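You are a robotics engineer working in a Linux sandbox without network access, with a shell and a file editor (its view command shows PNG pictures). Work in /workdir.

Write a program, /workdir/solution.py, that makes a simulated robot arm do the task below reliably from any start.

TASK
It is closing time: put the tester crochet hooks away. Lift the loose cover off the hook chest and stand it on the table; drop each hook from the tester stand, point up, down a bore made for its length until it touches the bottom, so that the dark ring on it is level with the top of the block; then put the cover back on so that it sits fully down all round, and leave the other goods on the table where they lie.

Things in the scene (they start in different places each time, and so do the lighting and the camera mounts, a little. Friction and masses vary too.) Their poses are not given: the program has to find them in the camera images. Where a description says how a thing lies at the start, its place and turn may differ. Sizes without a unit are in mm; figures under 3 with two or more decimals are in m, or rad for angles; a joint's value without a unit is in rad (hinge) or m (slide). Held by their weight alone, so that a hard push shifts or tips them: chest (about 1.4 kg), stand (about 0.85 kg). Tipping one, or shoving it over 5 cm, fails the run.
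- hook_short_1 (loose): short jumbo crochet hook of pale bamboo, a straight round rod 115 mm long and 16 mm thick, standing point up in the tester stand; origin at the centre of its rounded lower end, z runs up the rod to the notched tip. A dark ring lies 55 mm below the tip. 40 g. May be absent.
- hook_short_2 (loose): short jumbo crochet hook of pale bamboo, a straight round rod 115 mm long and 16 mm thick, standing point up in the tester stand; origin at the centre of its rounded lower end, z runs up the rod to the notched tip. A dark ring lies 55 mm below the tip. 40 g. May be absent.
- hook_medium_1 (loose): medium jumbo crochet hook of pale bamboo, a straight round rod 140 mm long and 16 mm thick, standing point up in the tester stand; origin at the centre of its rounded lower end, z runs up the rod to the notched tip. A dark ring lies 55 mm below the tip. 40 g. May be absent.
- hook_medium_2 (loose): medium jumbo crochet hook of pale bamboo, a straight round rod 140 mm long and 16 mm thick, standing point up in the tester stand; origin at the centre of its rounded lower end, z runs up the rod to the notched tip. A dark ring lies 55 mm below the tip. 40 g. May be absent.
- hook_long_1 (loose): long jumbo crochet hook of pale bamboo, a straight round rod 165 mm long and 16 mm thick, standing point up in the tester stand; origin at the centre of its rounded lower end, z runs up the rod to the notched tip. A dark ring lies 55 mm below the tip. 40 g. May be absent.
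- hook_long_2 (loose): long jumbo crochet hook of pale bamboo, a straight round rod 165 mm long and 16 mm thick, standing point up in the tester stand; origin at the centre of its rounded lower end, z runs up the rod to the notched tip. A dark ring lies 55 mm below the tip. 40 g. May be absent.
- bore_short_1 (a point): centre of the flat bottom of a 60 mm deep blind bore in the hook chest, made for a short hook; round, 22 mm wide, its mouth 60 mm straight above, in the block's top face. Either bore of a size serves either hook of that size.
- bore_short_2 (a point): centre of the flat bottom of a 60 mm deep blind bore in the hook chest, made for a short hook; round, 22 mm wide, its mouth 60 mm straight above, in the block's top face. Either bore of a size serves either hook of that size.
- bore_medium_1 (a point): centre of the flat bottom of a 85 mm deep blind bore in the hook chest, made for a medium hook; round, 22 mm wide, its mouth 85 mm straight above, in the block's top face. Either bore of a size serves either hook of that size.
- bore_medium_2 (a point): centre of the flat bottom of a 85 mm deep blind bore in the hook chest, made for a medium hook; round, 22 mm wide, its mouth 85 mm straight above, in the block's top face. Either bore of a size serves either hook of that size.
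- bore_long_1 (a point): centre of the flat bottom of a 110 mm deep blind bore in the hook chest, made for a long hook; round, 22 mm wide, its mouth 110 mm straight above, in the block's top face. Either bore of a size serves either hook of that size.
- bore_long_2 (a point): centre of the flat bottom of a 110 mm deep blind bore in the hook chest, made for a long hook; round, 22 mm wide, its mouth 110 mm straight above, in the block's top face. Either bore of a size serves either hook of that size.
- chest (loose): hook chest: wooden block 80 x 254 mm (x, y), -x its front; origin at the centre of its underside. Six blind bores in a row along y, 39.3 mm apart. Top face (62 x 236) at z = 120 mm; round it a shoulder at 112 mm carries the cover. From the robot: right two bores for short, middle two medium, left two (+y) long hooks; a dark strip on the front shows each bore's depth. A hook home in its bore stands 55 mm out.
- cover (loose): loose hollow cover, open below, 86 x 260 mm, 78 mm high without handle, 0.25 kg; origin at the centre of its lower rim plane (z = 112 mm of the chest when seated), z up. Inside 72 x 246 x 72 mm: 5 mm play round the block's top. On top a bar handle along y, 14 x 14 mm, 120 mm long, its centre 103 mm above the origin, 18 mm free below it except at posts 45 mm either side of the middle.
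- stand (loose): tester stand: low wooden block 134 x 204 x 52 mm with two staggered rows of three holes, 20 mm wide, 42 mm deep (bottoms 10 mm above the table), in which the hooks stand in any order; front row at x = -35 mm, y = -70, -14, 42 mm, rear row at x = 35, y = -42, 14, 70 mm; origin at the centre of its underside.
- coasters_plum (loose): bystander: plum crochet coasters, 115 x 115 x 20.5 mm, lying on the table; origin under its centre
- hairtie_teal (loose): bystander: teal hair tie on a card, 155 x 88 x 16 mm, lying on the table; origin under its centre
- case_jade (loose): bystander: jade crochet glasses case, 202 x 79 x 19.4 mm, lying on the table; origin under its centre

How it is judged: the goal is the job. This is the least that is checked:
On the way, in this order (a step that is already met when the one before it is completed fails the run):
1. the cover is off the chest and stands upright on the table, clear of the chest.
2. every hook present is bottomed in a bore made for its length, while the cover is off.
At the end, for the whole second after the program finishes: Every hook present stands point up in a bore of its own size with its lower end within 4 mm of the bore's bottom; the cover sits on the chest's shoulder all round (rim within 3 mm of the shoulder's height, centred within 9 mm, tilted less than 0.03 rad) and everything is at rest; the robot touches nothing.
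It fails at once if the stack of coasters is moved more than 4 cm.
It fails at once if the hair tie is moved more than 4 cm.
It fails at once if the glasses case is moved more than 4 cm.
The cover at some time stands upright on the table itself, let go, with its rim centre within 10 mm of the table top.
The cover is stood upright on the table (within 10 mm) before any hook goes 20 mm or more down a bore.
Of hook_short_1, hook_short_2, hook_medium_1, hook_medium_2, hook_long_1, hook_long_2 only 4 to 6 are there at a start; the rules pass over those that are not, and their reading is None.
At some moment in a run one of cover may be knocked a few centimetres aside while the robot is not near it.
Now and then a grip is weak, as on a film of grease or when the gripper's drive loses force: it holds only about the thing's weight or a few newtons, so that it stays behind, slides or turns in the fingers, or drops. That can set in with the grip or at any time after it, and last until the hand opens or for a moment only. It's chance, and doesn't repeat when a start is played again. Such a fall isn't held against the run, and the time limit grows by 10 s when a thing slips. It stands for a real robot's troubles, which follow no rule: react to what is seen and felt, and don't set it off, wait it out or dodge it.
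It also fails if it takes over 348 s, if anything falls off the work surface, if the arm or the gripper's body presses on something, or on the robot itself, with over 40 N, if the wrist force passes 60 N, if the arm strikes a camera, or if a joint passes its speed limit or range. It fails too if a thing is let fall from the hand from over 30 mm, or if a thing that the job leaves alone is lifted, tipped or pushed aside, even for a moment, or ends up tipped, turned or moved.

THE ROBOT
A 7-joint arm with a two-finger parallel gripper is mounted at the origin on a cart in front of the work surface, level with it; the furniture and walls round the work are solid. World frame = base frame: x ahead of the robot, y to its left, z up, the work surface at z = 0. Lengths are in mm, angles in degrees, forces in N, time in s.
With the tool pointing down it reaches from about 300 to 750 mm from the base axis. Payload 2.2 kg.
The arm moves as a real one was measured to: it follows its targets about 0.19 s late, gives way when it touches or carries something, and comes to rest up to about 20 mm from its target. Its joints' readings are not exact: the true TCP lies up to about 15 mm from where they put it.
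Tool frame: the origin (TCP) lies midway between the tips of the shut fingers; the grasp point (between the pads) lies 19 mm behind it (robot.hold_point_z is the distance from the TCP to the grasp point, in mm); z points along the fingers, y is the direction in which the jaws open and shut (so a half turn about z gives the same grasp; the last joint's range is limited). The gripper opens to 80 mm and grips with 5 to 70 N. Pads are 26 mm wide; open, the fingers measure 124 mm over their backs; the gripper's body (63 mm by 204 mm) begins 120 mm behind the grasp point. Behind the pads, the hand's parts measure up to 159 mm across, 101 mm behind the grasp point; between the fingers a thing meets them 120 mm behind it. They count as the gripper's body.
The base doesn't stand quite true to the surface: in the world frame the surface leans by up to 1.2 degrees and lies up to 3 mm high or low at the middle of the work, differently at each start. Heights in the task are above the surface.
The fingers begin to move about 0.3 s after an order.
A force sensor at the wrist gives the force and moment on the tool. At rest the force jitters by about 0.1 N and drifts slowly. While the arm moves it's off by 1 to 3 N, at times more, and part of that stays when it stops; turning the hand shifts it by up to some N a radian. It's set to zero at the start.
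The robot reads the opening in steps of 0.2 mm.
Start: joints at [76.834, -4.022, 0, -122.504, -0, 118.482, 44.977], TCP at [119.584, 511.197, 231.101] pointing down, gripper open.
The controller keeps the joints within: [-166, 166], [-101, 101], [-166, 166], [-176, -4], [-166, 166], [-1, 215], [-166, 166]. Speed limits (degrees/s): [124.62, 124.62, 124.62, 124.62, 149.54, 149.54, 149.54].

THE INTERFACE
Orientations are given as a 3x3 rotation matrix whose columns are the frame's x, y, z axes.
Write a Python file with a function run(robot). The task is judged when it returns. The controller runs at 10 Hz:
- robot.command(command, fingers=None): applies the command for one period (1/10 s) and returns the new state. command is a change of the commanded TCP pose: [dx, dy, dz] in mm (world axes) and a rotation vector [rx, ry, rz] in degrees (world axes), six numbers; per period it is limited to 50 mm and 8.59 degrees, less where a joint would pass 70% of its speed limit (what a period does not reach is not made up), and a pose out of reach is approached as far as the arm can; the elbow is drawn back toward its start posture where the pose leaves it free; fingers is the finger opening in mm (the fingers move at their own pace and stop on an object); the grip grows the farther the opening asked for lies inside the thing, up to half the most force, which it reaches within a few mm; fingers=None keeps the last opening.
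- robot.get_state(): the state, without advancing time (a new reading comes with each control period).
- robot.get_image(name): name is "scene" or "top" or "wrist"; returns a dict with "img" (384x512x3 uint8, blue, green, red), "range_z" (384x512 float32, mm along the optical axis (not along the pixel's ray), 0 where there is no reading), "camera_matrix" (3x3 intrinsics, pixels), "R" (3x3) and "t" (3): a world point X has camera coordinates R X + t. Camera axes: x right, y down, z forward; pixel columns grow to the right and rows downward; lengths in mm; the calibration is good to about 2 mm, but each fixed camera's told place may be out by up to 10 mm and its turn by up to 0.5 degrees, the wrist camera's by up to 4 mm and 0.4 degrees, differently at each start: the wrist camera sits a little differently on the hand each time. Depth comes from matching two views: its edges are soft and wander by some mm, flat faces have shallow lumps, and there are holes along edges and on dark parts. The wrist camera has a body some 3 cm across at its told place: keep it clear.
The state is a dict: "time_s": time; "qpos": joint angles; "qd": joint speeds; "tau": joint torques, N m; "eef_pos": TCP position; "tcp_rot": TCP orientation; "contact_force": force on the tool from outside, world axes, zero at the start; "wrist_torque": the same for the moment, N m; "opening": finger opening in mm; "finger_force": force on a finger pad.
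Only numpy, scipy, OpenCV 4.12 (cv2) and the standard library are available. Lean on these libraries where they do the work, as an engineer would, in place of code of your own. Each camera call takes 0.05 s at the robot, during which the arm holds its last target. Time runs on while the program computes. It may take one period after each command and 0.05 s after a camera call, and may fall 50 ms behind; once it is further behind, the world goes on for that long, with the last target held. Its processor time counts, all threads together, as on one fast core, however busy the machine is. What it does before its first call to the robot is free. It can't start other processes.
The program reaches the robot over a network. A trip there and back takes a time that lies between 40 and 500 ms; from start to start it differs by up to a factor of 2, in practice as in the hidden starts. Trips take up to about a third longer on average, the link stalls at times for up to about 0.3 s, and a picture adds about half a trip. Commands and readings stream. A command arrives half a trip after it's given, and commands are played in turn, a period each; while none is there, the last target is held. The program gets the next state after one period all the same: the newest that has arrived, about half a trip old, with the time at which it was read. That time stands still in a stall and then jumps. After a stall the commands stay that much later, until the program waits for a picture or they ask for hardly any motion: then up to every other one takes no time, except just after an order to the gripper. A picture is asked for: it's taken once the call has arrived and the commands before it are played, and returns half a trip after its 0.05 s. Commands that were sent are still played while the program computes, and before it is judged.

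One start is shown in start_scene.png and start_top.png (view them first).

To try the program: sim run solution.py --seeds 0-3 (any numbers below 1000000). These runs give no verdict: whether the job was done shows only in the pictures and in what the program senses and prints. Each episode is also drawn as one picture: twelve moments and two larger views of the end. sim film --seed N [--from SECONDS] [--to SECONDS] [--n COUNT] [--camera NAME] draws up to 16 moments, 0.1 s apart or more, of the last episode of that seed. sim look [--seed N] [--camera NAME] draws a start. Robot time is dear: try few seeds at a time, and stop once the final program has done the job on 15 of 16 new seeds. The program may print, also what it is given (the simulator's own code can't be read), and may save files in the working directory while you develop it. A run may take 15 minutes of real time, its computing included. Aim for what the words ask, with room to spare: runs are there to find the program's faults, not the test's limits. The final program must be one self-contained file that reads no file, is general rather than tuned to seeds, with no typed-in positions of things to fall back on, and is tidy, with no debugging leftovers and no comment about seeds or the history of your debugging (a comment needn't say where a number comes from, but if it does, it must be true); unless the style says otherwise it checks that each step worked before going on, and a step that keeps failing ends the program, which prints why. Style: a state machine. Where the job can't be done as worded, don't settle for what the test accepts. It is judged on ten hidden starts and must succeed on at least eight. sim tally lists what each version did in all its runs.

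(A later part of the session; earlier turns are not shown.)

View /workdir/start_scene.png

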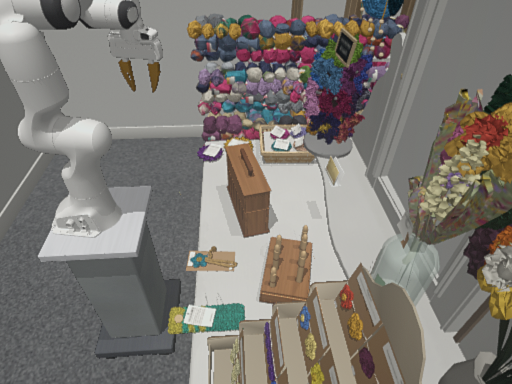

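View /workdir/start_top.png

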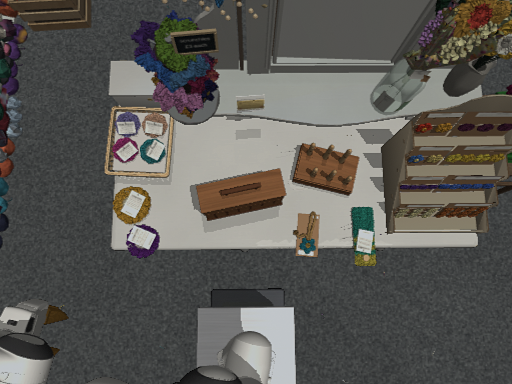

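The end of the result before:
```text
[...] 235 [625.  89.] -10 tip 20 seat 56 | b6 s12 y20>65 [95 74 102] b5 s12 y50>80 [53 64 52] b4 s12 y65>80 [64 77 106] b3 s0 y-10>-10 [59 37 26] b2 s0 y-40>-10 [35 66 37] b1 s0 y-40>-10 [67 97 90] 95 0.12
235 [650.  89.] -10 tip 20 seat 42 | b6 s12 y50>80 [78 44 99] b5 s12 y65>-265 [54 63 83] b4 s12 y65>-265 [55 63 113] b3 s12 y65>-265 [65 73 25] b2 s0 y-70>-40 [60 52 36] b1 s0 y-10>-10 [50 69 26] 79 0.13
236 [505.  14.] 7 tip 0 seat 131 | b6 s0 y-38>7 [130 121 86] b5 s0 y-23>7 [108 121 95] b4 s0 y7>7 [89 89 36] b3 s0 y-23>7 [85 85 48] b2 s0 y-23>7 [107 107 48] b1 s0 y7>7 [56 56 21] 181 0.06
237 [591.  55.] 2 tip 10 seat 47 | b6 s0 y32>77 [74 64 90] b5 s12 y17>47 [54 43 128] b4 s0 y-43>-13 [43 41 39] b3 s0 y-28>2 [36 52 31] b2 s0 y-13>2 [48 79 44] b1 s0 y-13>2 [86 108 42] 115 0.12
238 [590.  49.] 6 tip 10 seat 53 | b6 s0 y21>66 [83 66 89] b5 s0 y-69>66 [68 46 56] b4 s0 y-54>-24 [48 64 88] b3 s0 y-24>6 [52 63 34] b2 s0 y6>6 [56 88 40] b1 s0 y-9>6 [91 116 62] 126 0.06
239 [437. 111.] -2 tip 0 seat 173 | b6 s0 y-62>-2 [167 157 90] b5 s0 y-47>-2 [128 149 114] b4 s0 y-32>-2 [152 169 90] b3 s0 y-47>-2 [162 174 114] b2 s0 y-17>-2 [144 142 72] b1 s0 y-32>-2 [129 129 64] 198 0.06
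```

```bash
cd /workdir && cat > e_cut.py <<'E'

_run0 = run
def run(robot):
    class W:
        hold_point_z = robot.hold_point_z; n = 0
        def get_state(s): return robot.get_state()
        def get_image(s, n): return robot.get_image(n)
        def command(s, c, f):
            if robot.get_state()['time_s'] > 40 and f > 20 and c[1] < -18 and s.n < 5:
                s.n += 1; c = c * 0.3; print('cut', robot.get_state()['time_s'])
            return robot.command(c, f)
    _run0(W())
E
cat solution.py e_cut.py dev_tail.py > exp.py; sim run exp.py --seeds 213
```

```text
seed 213: ran (132.12 s, 2.07 s of it while the program computed)
  peaks (forces smoothed over 0.04 s; joint_speed as a share of its limit): {'wrist_N': 6.85, 'joint_speed': 0.37}
  printed:
    [ 42.8 s] 165 mm hook is in bore 6, 54.8 mm out
    cut 43.525
    cut 43.625
    cut 43.725
    cut 43.825
    cut 43.925
    [ 65.5 s] 165 mm hook is in bore 5, 54.3 mm out
    [ 85.1 s] 140 mm hook is in bore 4, 54.4 mm out
    [105.8 s] 115 mm hook is in bore 2, 54.7 mm out
    [129.1 s] done: 4 hooks put away; the cover's rim is within 0.1 mm of the shoulder's height, 1.5 mm off centre
    d/run_24222833.pkl
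    grips 6 weak (t, delay, N) []
seed 213 drawn, picture: /workdir/pics/film_97_213.png
1 run
```

```bash
cd /workdir && md5sum solution.py; sim run solution.py --seeds 300-303
```

```text
5333b35520e6ec4c4246fc3f2a5e334b  solution.py
seed 300: ran (124.76 s, 0.96 s of it while the program computed)
  peaks (forces smoothed over 0.04 s; joint_speed as a share of its limit): {'wrist_N': 8.42, 'joint_speed': 0.33}
  printed:
    [ 37.5 s] 165 mm hook is in bore 6, 54.5 mm out
    [ 55.3 s] 165 mm hook is in bore 5, 54.4 mm out
    [ 71.7 s] 140 mm hook is in bore 4, 54.4 mm out
    [ 87.4 s] 140 mm hook is in bore 3, 54.7 mm out
    [101.6 s] 115 mm hook is in bore 2, 54.9 mm out
    [121.8 s] done: 5 hooks put away; the cover's rim is within 0.0 mm of the shoulder's height, 1.9 mm off centre
seed 301: ran (126.97 s, 1.02 s of it while the program computed)
  peaks (forces smoothed over 0.04 s; joint_speed as a share of its limit): {'wrist_N': 7.57, 'joint_speed': 0.42}
  printed:
    [ 43.4 s] 165 mm hook is in bore 6, 55.0 mm out
    [ 63.0 s] 165 mm hook is in bore 5, 54.5 mm out
    [ 83.8 s] 140 mm hook is in bore 4, 54.8 mm out
    [100.8 s] 115 mm hook is in bore 2, 55.0 mm out
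    [123.8 s] done: 4 hooks put away; the cover's rim is within 0.1 mm of the shoulder's height, 0.6 mm off centre
seed 302: ran (153.3 s, 0.88 s of it while the program computed)
  peaks (forces smoothed over 0.04 s; joint_speed as a share of its limit): {'wrist_N': 6.29, 'joint_speed': 0.36}
  printed:
    [ 43.8 s] 165 mm hook is in bore 6, 55.0 mm out
    [ 62.5 s] 165 mm hook is in bore 5, 54.5 mm out
    [ 79.0 s] 140 mm hook is in bore 4, 55.0 mm out
    [ 95.9 s] 140 mm hook is in bore 3, 54.8 mm out
    [111.8 s] 115 mm hook is in bore 2, 54.5 mm out
    [127.0 s] 115 mm hook is in bore 1, 54.8 mm out
    [150.2 s] done: 6 hooks put away; the cover's rim is within 0.1 mm of the shoulder's height, 2.2 mm off centre
seed 303: ran (150.51 s, 1.09 s of it while the program computed)
  peaks (forces smoothed over 0.04 s; joint_speed as a share of its limit): {'wrist_N': 6.0, 'joint_speed': 0.34}
  printed:
    [ 42.0 s] 165 mm hook is in bore 6, 54.5 mm out
    [ 61.5 s] 165 mm hook is in bore 5, 54.5 mm out
    [ 77.3 s] 140 mm hook is in bore 4, 54.6 mm out
    [ 94.0 s] 140 mm hook is in bore 3, 54.7 mm out
    [109.1 s] 115 mm hook is in bore 2, 54.6 mm out
    [124.2 s] 115 mm hook is in bore 1, 54.6 mm out
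    [147.4 s] done: 6 hooks put away; the cover's rim is within 0.1 mm of the shoulder's height, 0.6 mm off centre
seed 300 drawn, picture: /workdir/pics/film_101_300.png
seed 301 drawn, picture: /workdir/pics/film_101_301.png
seed 302 drawn, picture: /workdir/pics/film_101_302.png
seed 303 drawn, picture: /workdir/pics/film_101_303.png
4 run
```

```bash
cd /workdir && sim run solution.py --seeds 304-309
```

```text
seed 304: ran (139.24 s, 0.87 s of it while the program computed)
  peaks (forces smoothed over 0.04 s; joint_speed as a share of its limit): {'wrist_N': 7.35, 'joint_speed': 0.32}
  printed:
    [ 42.5 s] 165 mm hook is in bore 6, 54.4 mm out
    [ 61.7 s] 165 mm hook is in bore 5, 54.5 mm out
    [ 78.3 s] 140 mm hook is in bore 4, 54.4 mm out
    [ 95.2 s] 115 mm hook is in bore 2, 54.6 mm out
    [112.1 s] 115 mm hook is in bore 1, 54.6 mm out
    [136.0 s] done: 5 hooks put away; the cover's rim is within 0.2 mm of the shoulder's height, 1.6 mm off centre
seed 305: ran (167.29 s, 1.29 s of it while the program computed)
  peaks (forces smoothed over 0.04 s; joint_speed as a share of its limit): {'wrist_N': 5.7, 'joint_speed': 0.38}
  printed:
    [ 44.3 s] 165 mm hook is in bore 6, 55.0 mm out
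    [ 61.6 s] 165 mm hook is in bore 5, 54.5 mm out
    [ 77.6 s] 140 mm hook is in bore 4, 54.7 mm out
    [100.2 s] 140 mm hook is in bore 3, 54.9 mm out
    [118.5 s] 115 mm hook is in bore 2, 54.5 mm out
    [126.8 s] grip_hook: hook slipped
    [141.3 s] 115 mm hook is in bore 1, 54.7 mm out
    [164.3 s] done: 6 hooks put away; the cover's rim is within 0.1 mm of the shoulder's height, 1.0 mm off centre
seed 306: ran (120.74 s, 1.14 s of it while the program computed)
  peaks (forces smoothed over 0.04 s; joint_speed as a share of its limit): {'wrist_N': 7.23, 'joint_speed': 0.38}
  printed:
    [ 33.4 s] grip_hook: hook slipped
    [ 49.0 s] 165 mm hook is in bore 6, 54.4 mm out
    [ 65.2 s] 140 mm hook is in bore 4, 54.7 mm out
    [ 79.7 s] 115 mm hook is in bore 2, 54.7 mm out
    [ 94.4 s] 115 mm hook is in bore 1, 55.0 mm out
    [117.7 s] done: 4 hooks put away; the cover's rim is within 0.1 mm of the shoulder's height, 2.2 mm off centre
seed 307: ran (160.84 s, 1.12 s of it while the program computed)
  peaks (forces smoothed over 0.04 s; joint_speed as a share of its limit): {'wrist_N': 6.68, 'joint_speed': 0.31}
  printed:
    [ 43.0 s] 165 mm hook is in bore 6, 54.7 mm out
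    [ 60.9 s] 165 mm hook is in bore 5, 54.6 mm out
    [ 77.5 s] 140 mm hook is in bore 4, 54.7 mm out
    [ 94.1 s] 140 mm hook is in bore 3, 54.7 mm out
    [102.0 s] grip_hook: hook slipped
    [117.1 s] 115 mm hook is in bore 2, 54.4 mm out
    [132.9 s] 115 mm hook is in bore 1, 55.0 mm out
    [157.6 s] done: 6 hooks put away; the cover's rim is within 0.3 mm of the shoulder's height, 3.2 mm off centre
seed 308: ran (144.52 s, 2.18 s of it while the program computed)
  peaks (forces smoothed over 0.04 s; joint_speed as a share of its limit): {'wrist_N': 5.6, 'joint_speed': 0.37}
  printed:
    [ 42.1 s] 165 mm hook is in bore 6, 54.5 mm out
    [ 51.1 s] grip_hook: no firm grip on the hook
    [ 67.2 s] 140 mm hook is in bore 4, 54.7 mm out
    [ 83.5 s] 140 mm hook is in bore 3, 54.8 mm out
    [ 90.7 s] grip_hook: no firm grip on the hook
    [104.3 s] 115 mm hook is in bore 2, 54.6 mm out
    [118.8 s] 115 mm hook is in bore 1, 54.8 mm out
    [141.5 s] done: 5 hooks put away; the cover's rim is within 0.1 mm of the shoulder's height, 2.5 mm off centre
seed 309: ran (131.8 s, 2.07 s of it while the program computed)
  peaks (forces smoothed over 0.04 s; joint_speed as a share of its limit): {'wrist_N': 6.99, 'joint_speed': 0.46}
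  printed:
    [ 42.3 s] 165 mm hook is in bore 6, 55.1 mm out
    [ 55.0 s] grip_hook: hook slipped
    [ 72.5 s] 165 mm hook is in bore 5, 54.6 mm out
    [ 91.0 s] 140 mm hook is in bore 4, 54.5 mm out
    [107.2 s] 115 mm hook is in bore 2, 54.7 mm out
    [128.7 s] done: 4 hooks put away; the cover's rim is within 0.1 mm of the shoulder's height, 1.8 mm off centre
seed 304 drawn, picture: /workdir/pics/film_107_304.png
seed 305 drawn, picture: /workdir/pics/film_107_305.png
seed 306 drawn, picture: /workdir/pics/film_107_306.png
seed 307 drawn, picture: /workdir/pics/film_107_307.png
seed 308 drawn, picture: /workdir/pics/film_107_308.png
seed 309 drawn, picture: /workdir/pics/film_107_309.png
6 run
```

```bash
cd /workdir && sim run solution.py --seeds 310-315; sim tally | tail -8
```

```text
seed 310: ran (120.04 s, 1.05 s of it while the program computed)
  peaks (forces smoothed over 0.04 s; joint_speed as a share of its limit): {'wrist_N': 6.99, 'joint_speed': 0.34}
  printed:
    [ 42.6 s] 165 mm hook is in bore 6, 54.6 mm out
    [ 60.9 s] 165 mm hook is in bore 5, 54.5 mm out
    [ 77.8 s] 140 mm hook is in bore 4, 54.5 mm out
    [ 94.2 s] 115 mm hook is in bore 2, 54.4 mm out
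    [117.0 s] done: 4 hooks put away; the cover's rim is within 0.1 mm of the shoulder's height, 2.3 mm off centre
seed 311: ran (150.88 s, 1.13 s of it while the program computed)
  peaks (forces smoothed over 0.04 s; joint_speed as a share of its limit): {'wrist_N': 6.27, 'joint_speed': 0.36}
  printed:
    [ 31.8 s] grip_hook: hook slipped
    [ 48.3 s] 165 mm hook is in bore 6, 54.4 mm out
    [ 56.8 s] grip_hook: hook slipped
    [ 62.9 s] grip_hook: hook slipped
    [ 78.0 s] 165 mm hook is in bore 5, 54.4 mm out
    [ 95.1 s] 140 mm hook is in bore 4, 54.2 mm out
    [109.8 s] 115 mm hook is in bore 2, 54.7 mm out
    [126.1 s] 115 mm hook is in bore 1, 54.5 mm out
    [147.8 s] done: 5 hooks put away; the cover's rim is within 0.1 mm of the shoulder's height, 1.4 mm off centre
seed 312: ran (131.76 s, 1.31 s of it while the program computed)
  peaks (forces smoothed over 0.04 s; joint_speed as a share of its limit): {'wrist_N': 5.83, 'joint_speed': 0.36}
  printed:
    [ 13.6 s] grip_cover: cover slipped
    [ 51.9 s] 165 mm hook is in bore 6, 54.8 mm out
    [ 70.5 s] 140 mm hook is in bore 4, 54.9 mm out
    [ 88.1 s] 140 mm hook is in bore 3, 54.6 mm out
    [105.0 s] 115 mm hook is in bore 2, 54.9 mm out
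    [128.7 s] done: 4 hooks put away; the cover's rim is within 0.1 mm of the shoulder's height, 2.9 mm off centre
seed 313: ran (115.47 s, 0.95 s of it while the program computed)
  peaks (forces smoothed over 0.04 s; joint_speed as a share of its limit): {'wrist_N': 6.35, 'joint_speed': 0.32}
  printed:
    [ 41.5 s] 165 mm hook is in bore 6, 54.6 mm out
    [ 58.9 s] 140 mm hook is in bore 4, 54.8 mm out
    [ 75.0 s] 115 mm hook is in bore 2, 54.7 mm out
    [ 90.6 s] 115 mm hook is in bore 1, 54.6 mm out
    [112.4 s] done: 4 hooks put away; the cover's rim is within 0.1 mm of the shoulder's height, 2.1 mm off centre
seed 314: ran (131.94 s, 0.84 s of it while the program computed)
  peaks (forces smoothed over 0.04 s; joint_speed as a share of its limit): {'wrist_N': 7.75, 'joint_speed': 0.33}
  printed:
    [ 41.0 s] 165 mm hook is in bore 6, 54.3 mm out
    [ 58.5 s] 165 mm hook is in bore 5, 54.7 mm out
    [ 74.5 s] 140 mm hook is in bore 4, 54.3 mm out
    [ 91.1 s] 140 mm hook is in bore 3, 54.2 mm out
    [105.7 s] 115 mm hook is in bore 2, 54.4 mm out
    [128.7 s] done: 5 hooks put away; the cover's rim is within 0.1 mm of the shoulder's height, 2.0 mm off centre
seed 315: ran (159.29 s, 1.0 s of it while the program computed)
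  peaks (forces smoothed over 0.04 s; joint_speed as a share of its limit): {'wrist_N': 7.46, 'joint_speed': 0.37}
  printed:
    [ 43.3 s] 165 mm hook is in bore 6, 54.7 mm out
    [ 62.2 s] 165 mm hook is in bore 5, 54.5 mm out
    [ 79.7 s] 140 mm hook is in bore 4, 54.8 mm out
    [ 96.0 s] 140 mm hook is in bore 3, 54.6 mm out
    [103.4 s] grip_hook: hook slipped
    [117.0 s] 115 mm hook is in bore 2, 54.6 mm out
    [132.4 s] 115 mm hook is in bore 1, 54.7 mm out
    [156.2 s] done: 6 hooks put away; the cover's rim is within 0.1 mm of the shoulder's height, 0.8 mm off centre
seed 310 drawn, picture: /workdir/pics/film_113_310.png
seed 311 drawn, picture: /workdir/pics/film_113_311.png
seed 312 drawn, picture: /workdir/pics/film_113_312.png
seed 313 drawn, picture: /workdir/pics/film_113_313.png
seed 314 drawn, picture: /workdir/pics/film_113_314.png
seed 315 drawn, picture: /workdir/pics/film_113_315.png
6 run
version 12, exp.py: 4 runs, on seeds 21,23-25; peak wrist force 7 N, highest fall 279 mm, largest shift of a thing to be left alone 16 mm
version 13, solution.py: 4 runs, on seeds 100-103; peak wrist force 9 N, highest fall 0 mm, largest shift of a thing to be left alone 0 mm
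version 14, x3.py: 1 runs, on seeds 102; peak wrist force 5 N, highest fall 0 mm, largest shift of a thing to be left alone 0 mm
version 15, cap3.py: 3 runs, on seeds 100-102; peak wrist force 0 N, highest fall 0 mm, largest shift of a thing to be left alone 0 mm
version 16, cap3.py: 40 runs, on seeds 200-239; peak wrist force 0 N, highest fall 0 mm, largest shift of a thing to be left alone 0 mm
version 17, dev.py: 5 runs, on seeds 100-102,213,235; peak wrist force 8 N, highest fall 0 mm, largest shift of a thing to be left alone 0 mm
version 18, exp.py: 1 runs, on seeds 213; peak wrist force 7 N, highest fall 0 mm, largest shift of a thing to be left alone 0 mm
version 19, solution.py as it stands: 16 runs, on seeds 300-315; peak wrist force 8 N, highest fall 0 mm, largest shift of a thing to be left alone 0 mm
```

```bash
cd /workdir && python3 - <<'E'
import cv2,glob,numpy as np
ims=[]
for s in range(300,316):
    im=cv2.imread(glob.glob(f'pics/film_*_{s}.png')[0]); t=im[760:1010,720:1100]
    t=cv2.resize(t,None,fx=1.25,fy=1.25); cv2.putText(t,str(s),(5,22),0,.8,(0,0,255),2); ims.append(t)
cv2.imwrite('o.png',np.vstack([np.hstack(ims[i:i+4]) for i in range(0,16,4)]))
ims=[]
for s in range(300,316):
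    im=cv2.imread(glob.glob(f'pics/film_*_{s}.png')[0]); t=cv2.resize(im[675:,:600],None,fx=.7,fy=.7); cv2.putText(t,str(s),(5,42),0,.8,(0,0,255),2); ims.append(t)
cv2.imwrite('o2.png',np.vstack([np.hstack(ims[i:i+4]) for i in range(0,16,4)]))
E
md5sum solution.py; grep -n -i "seed\|debug\|open(\|pickle" solution.py
```

View /workdir/o.png

View /workdir/o2.png

```text
5333b35520e6ec4c4246fc3f2a5e334b  solution.py
241:    seed = tool_pose(joint_frames(q)).R
242:    twist = (turn_onto(seed[:, 2], pose.R[:, 2]) @ seed).T @ pose.R[:, 0]
```

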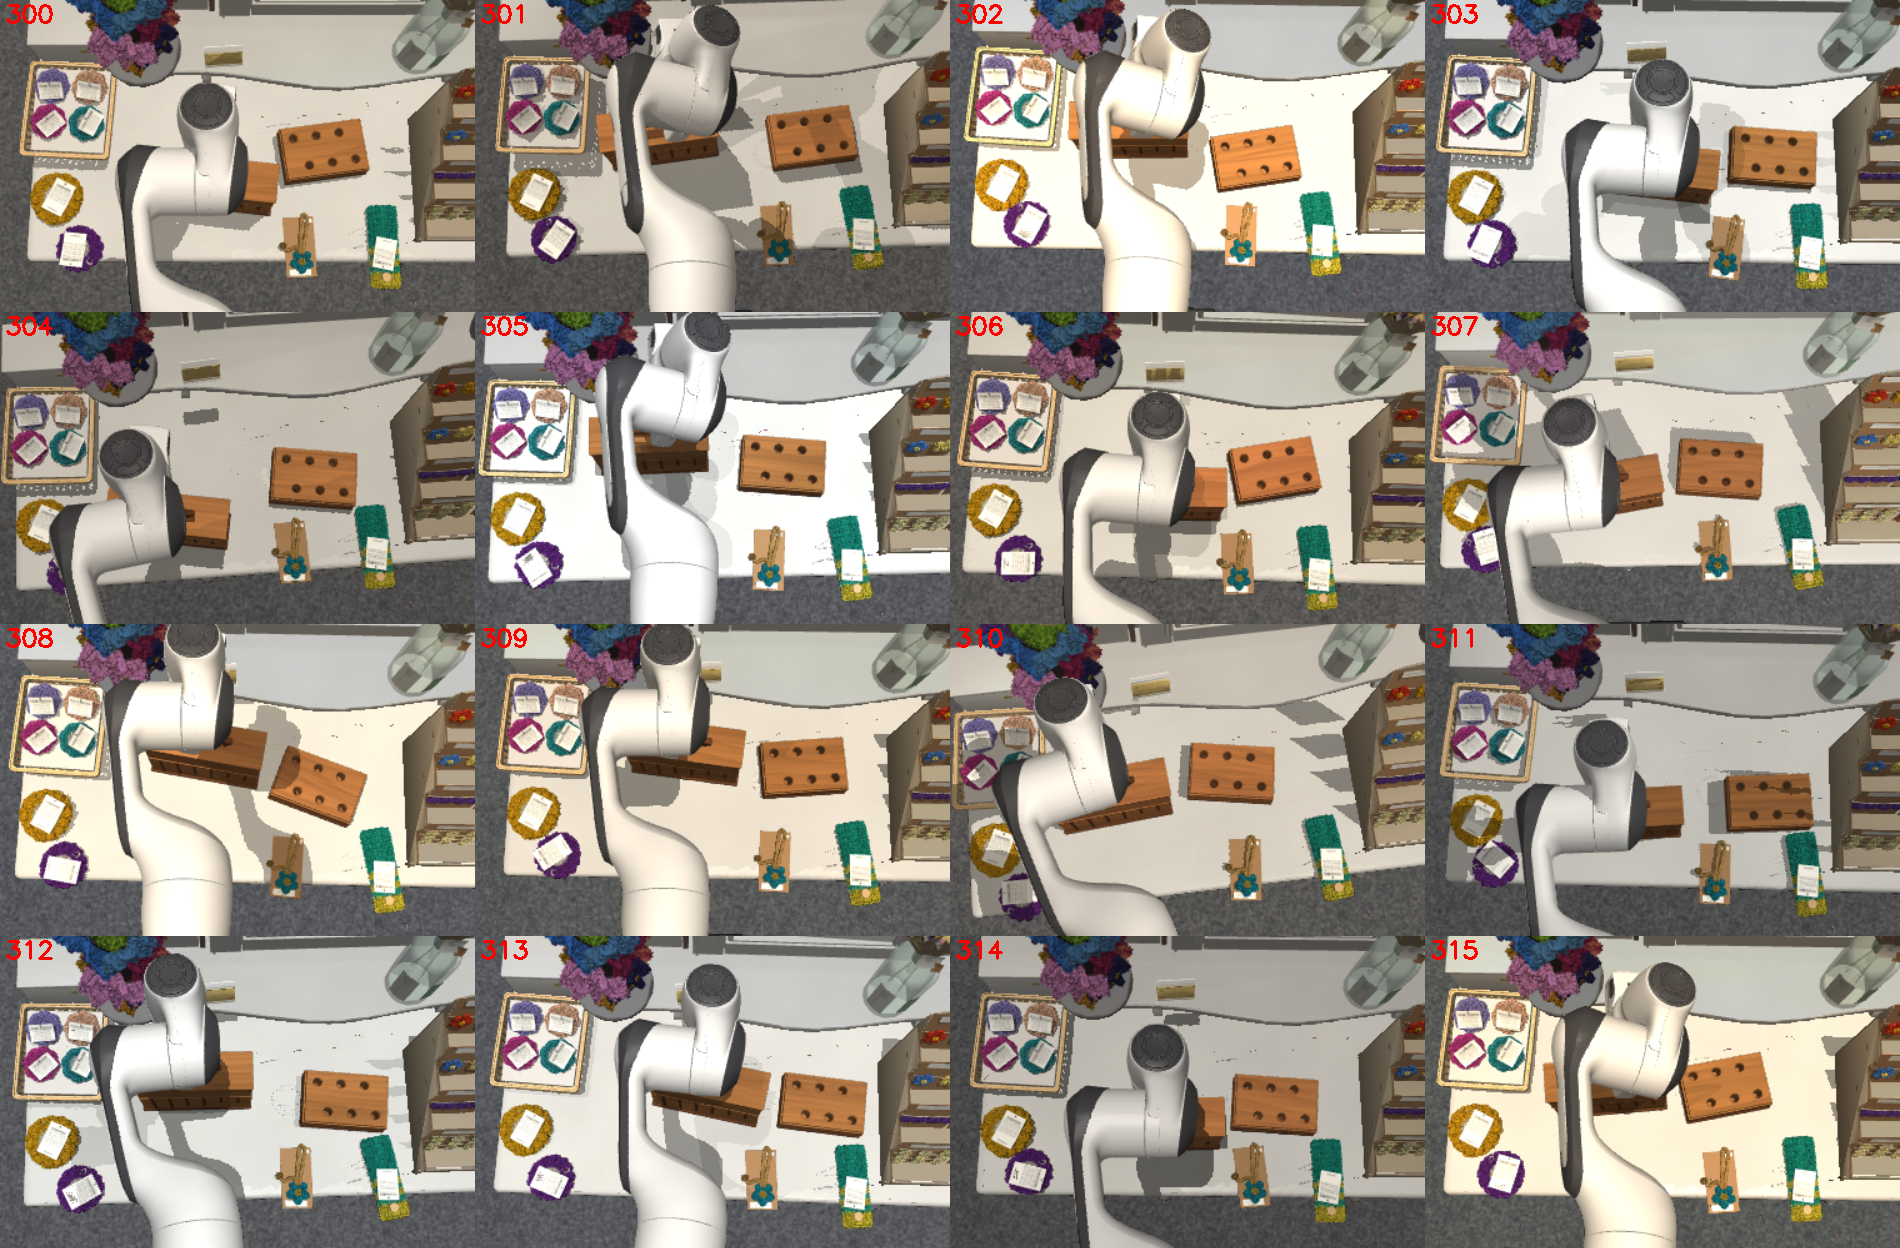

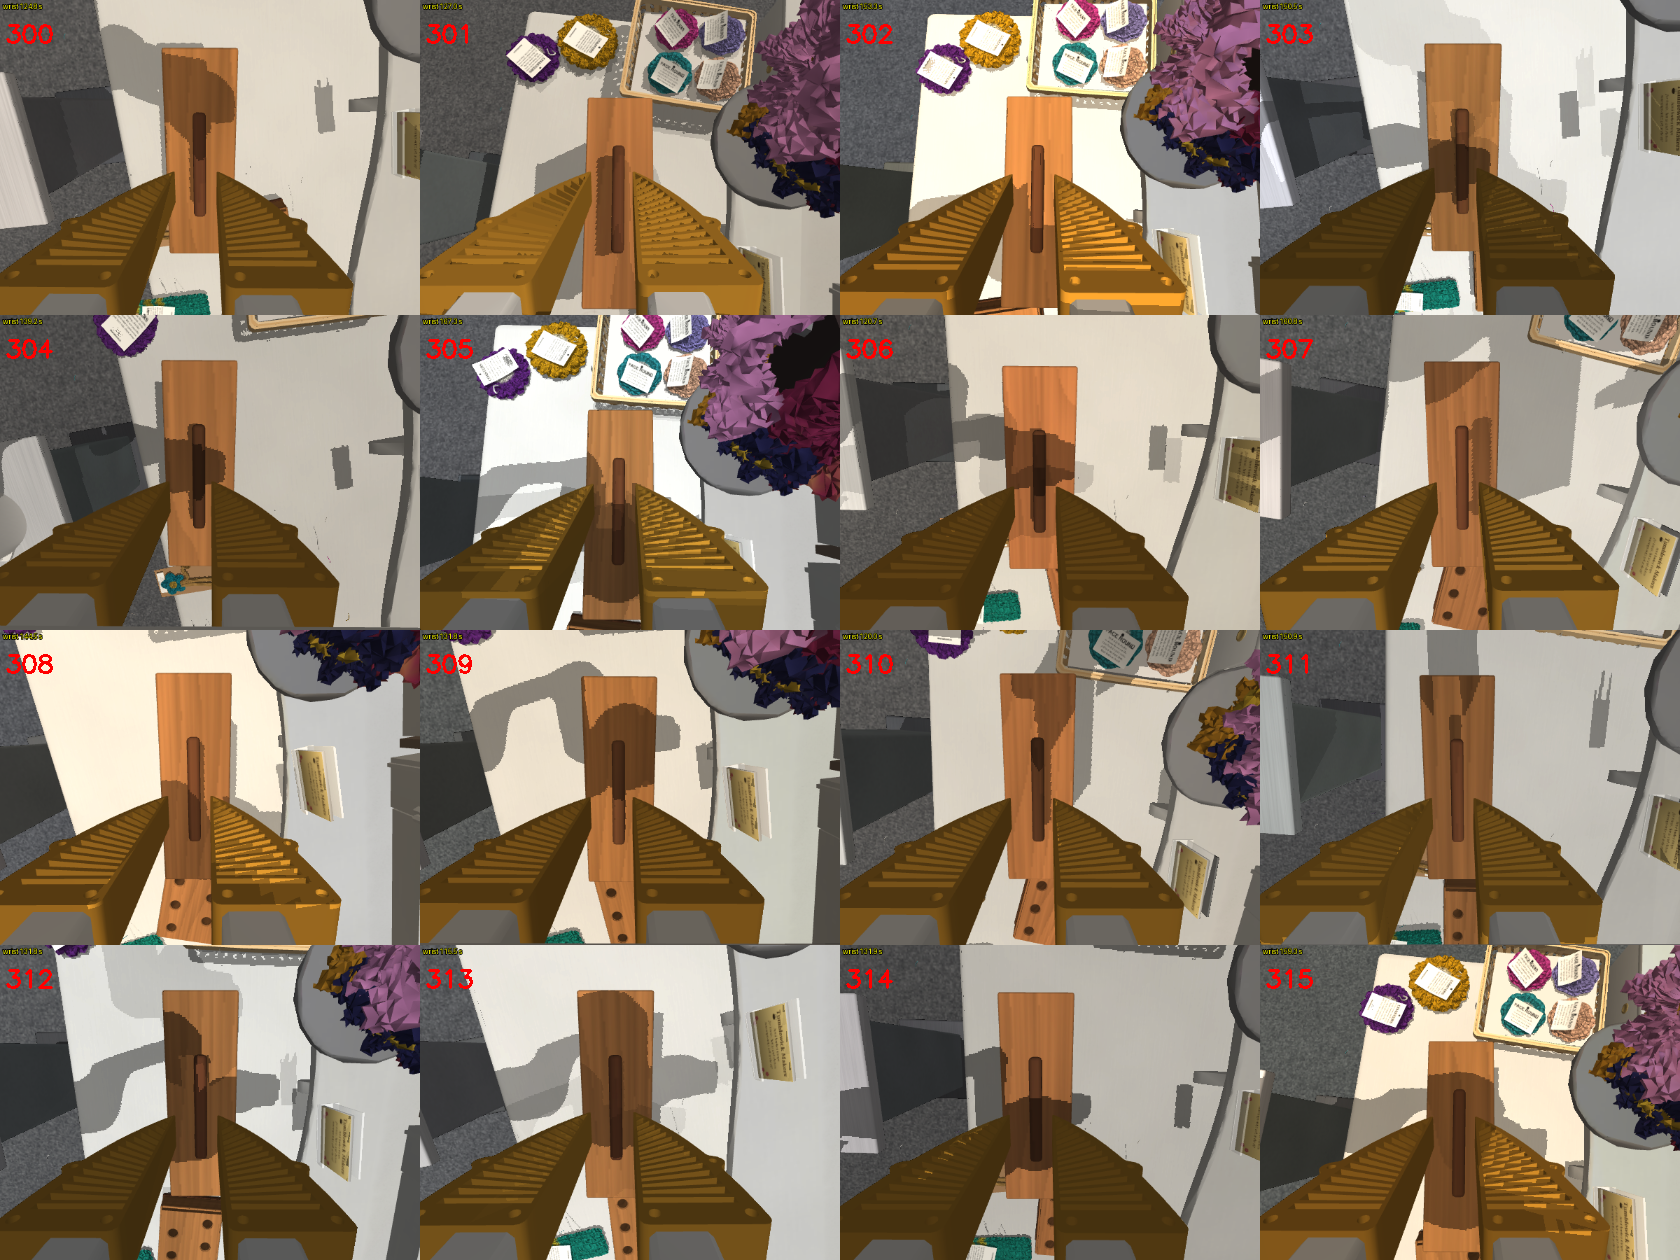

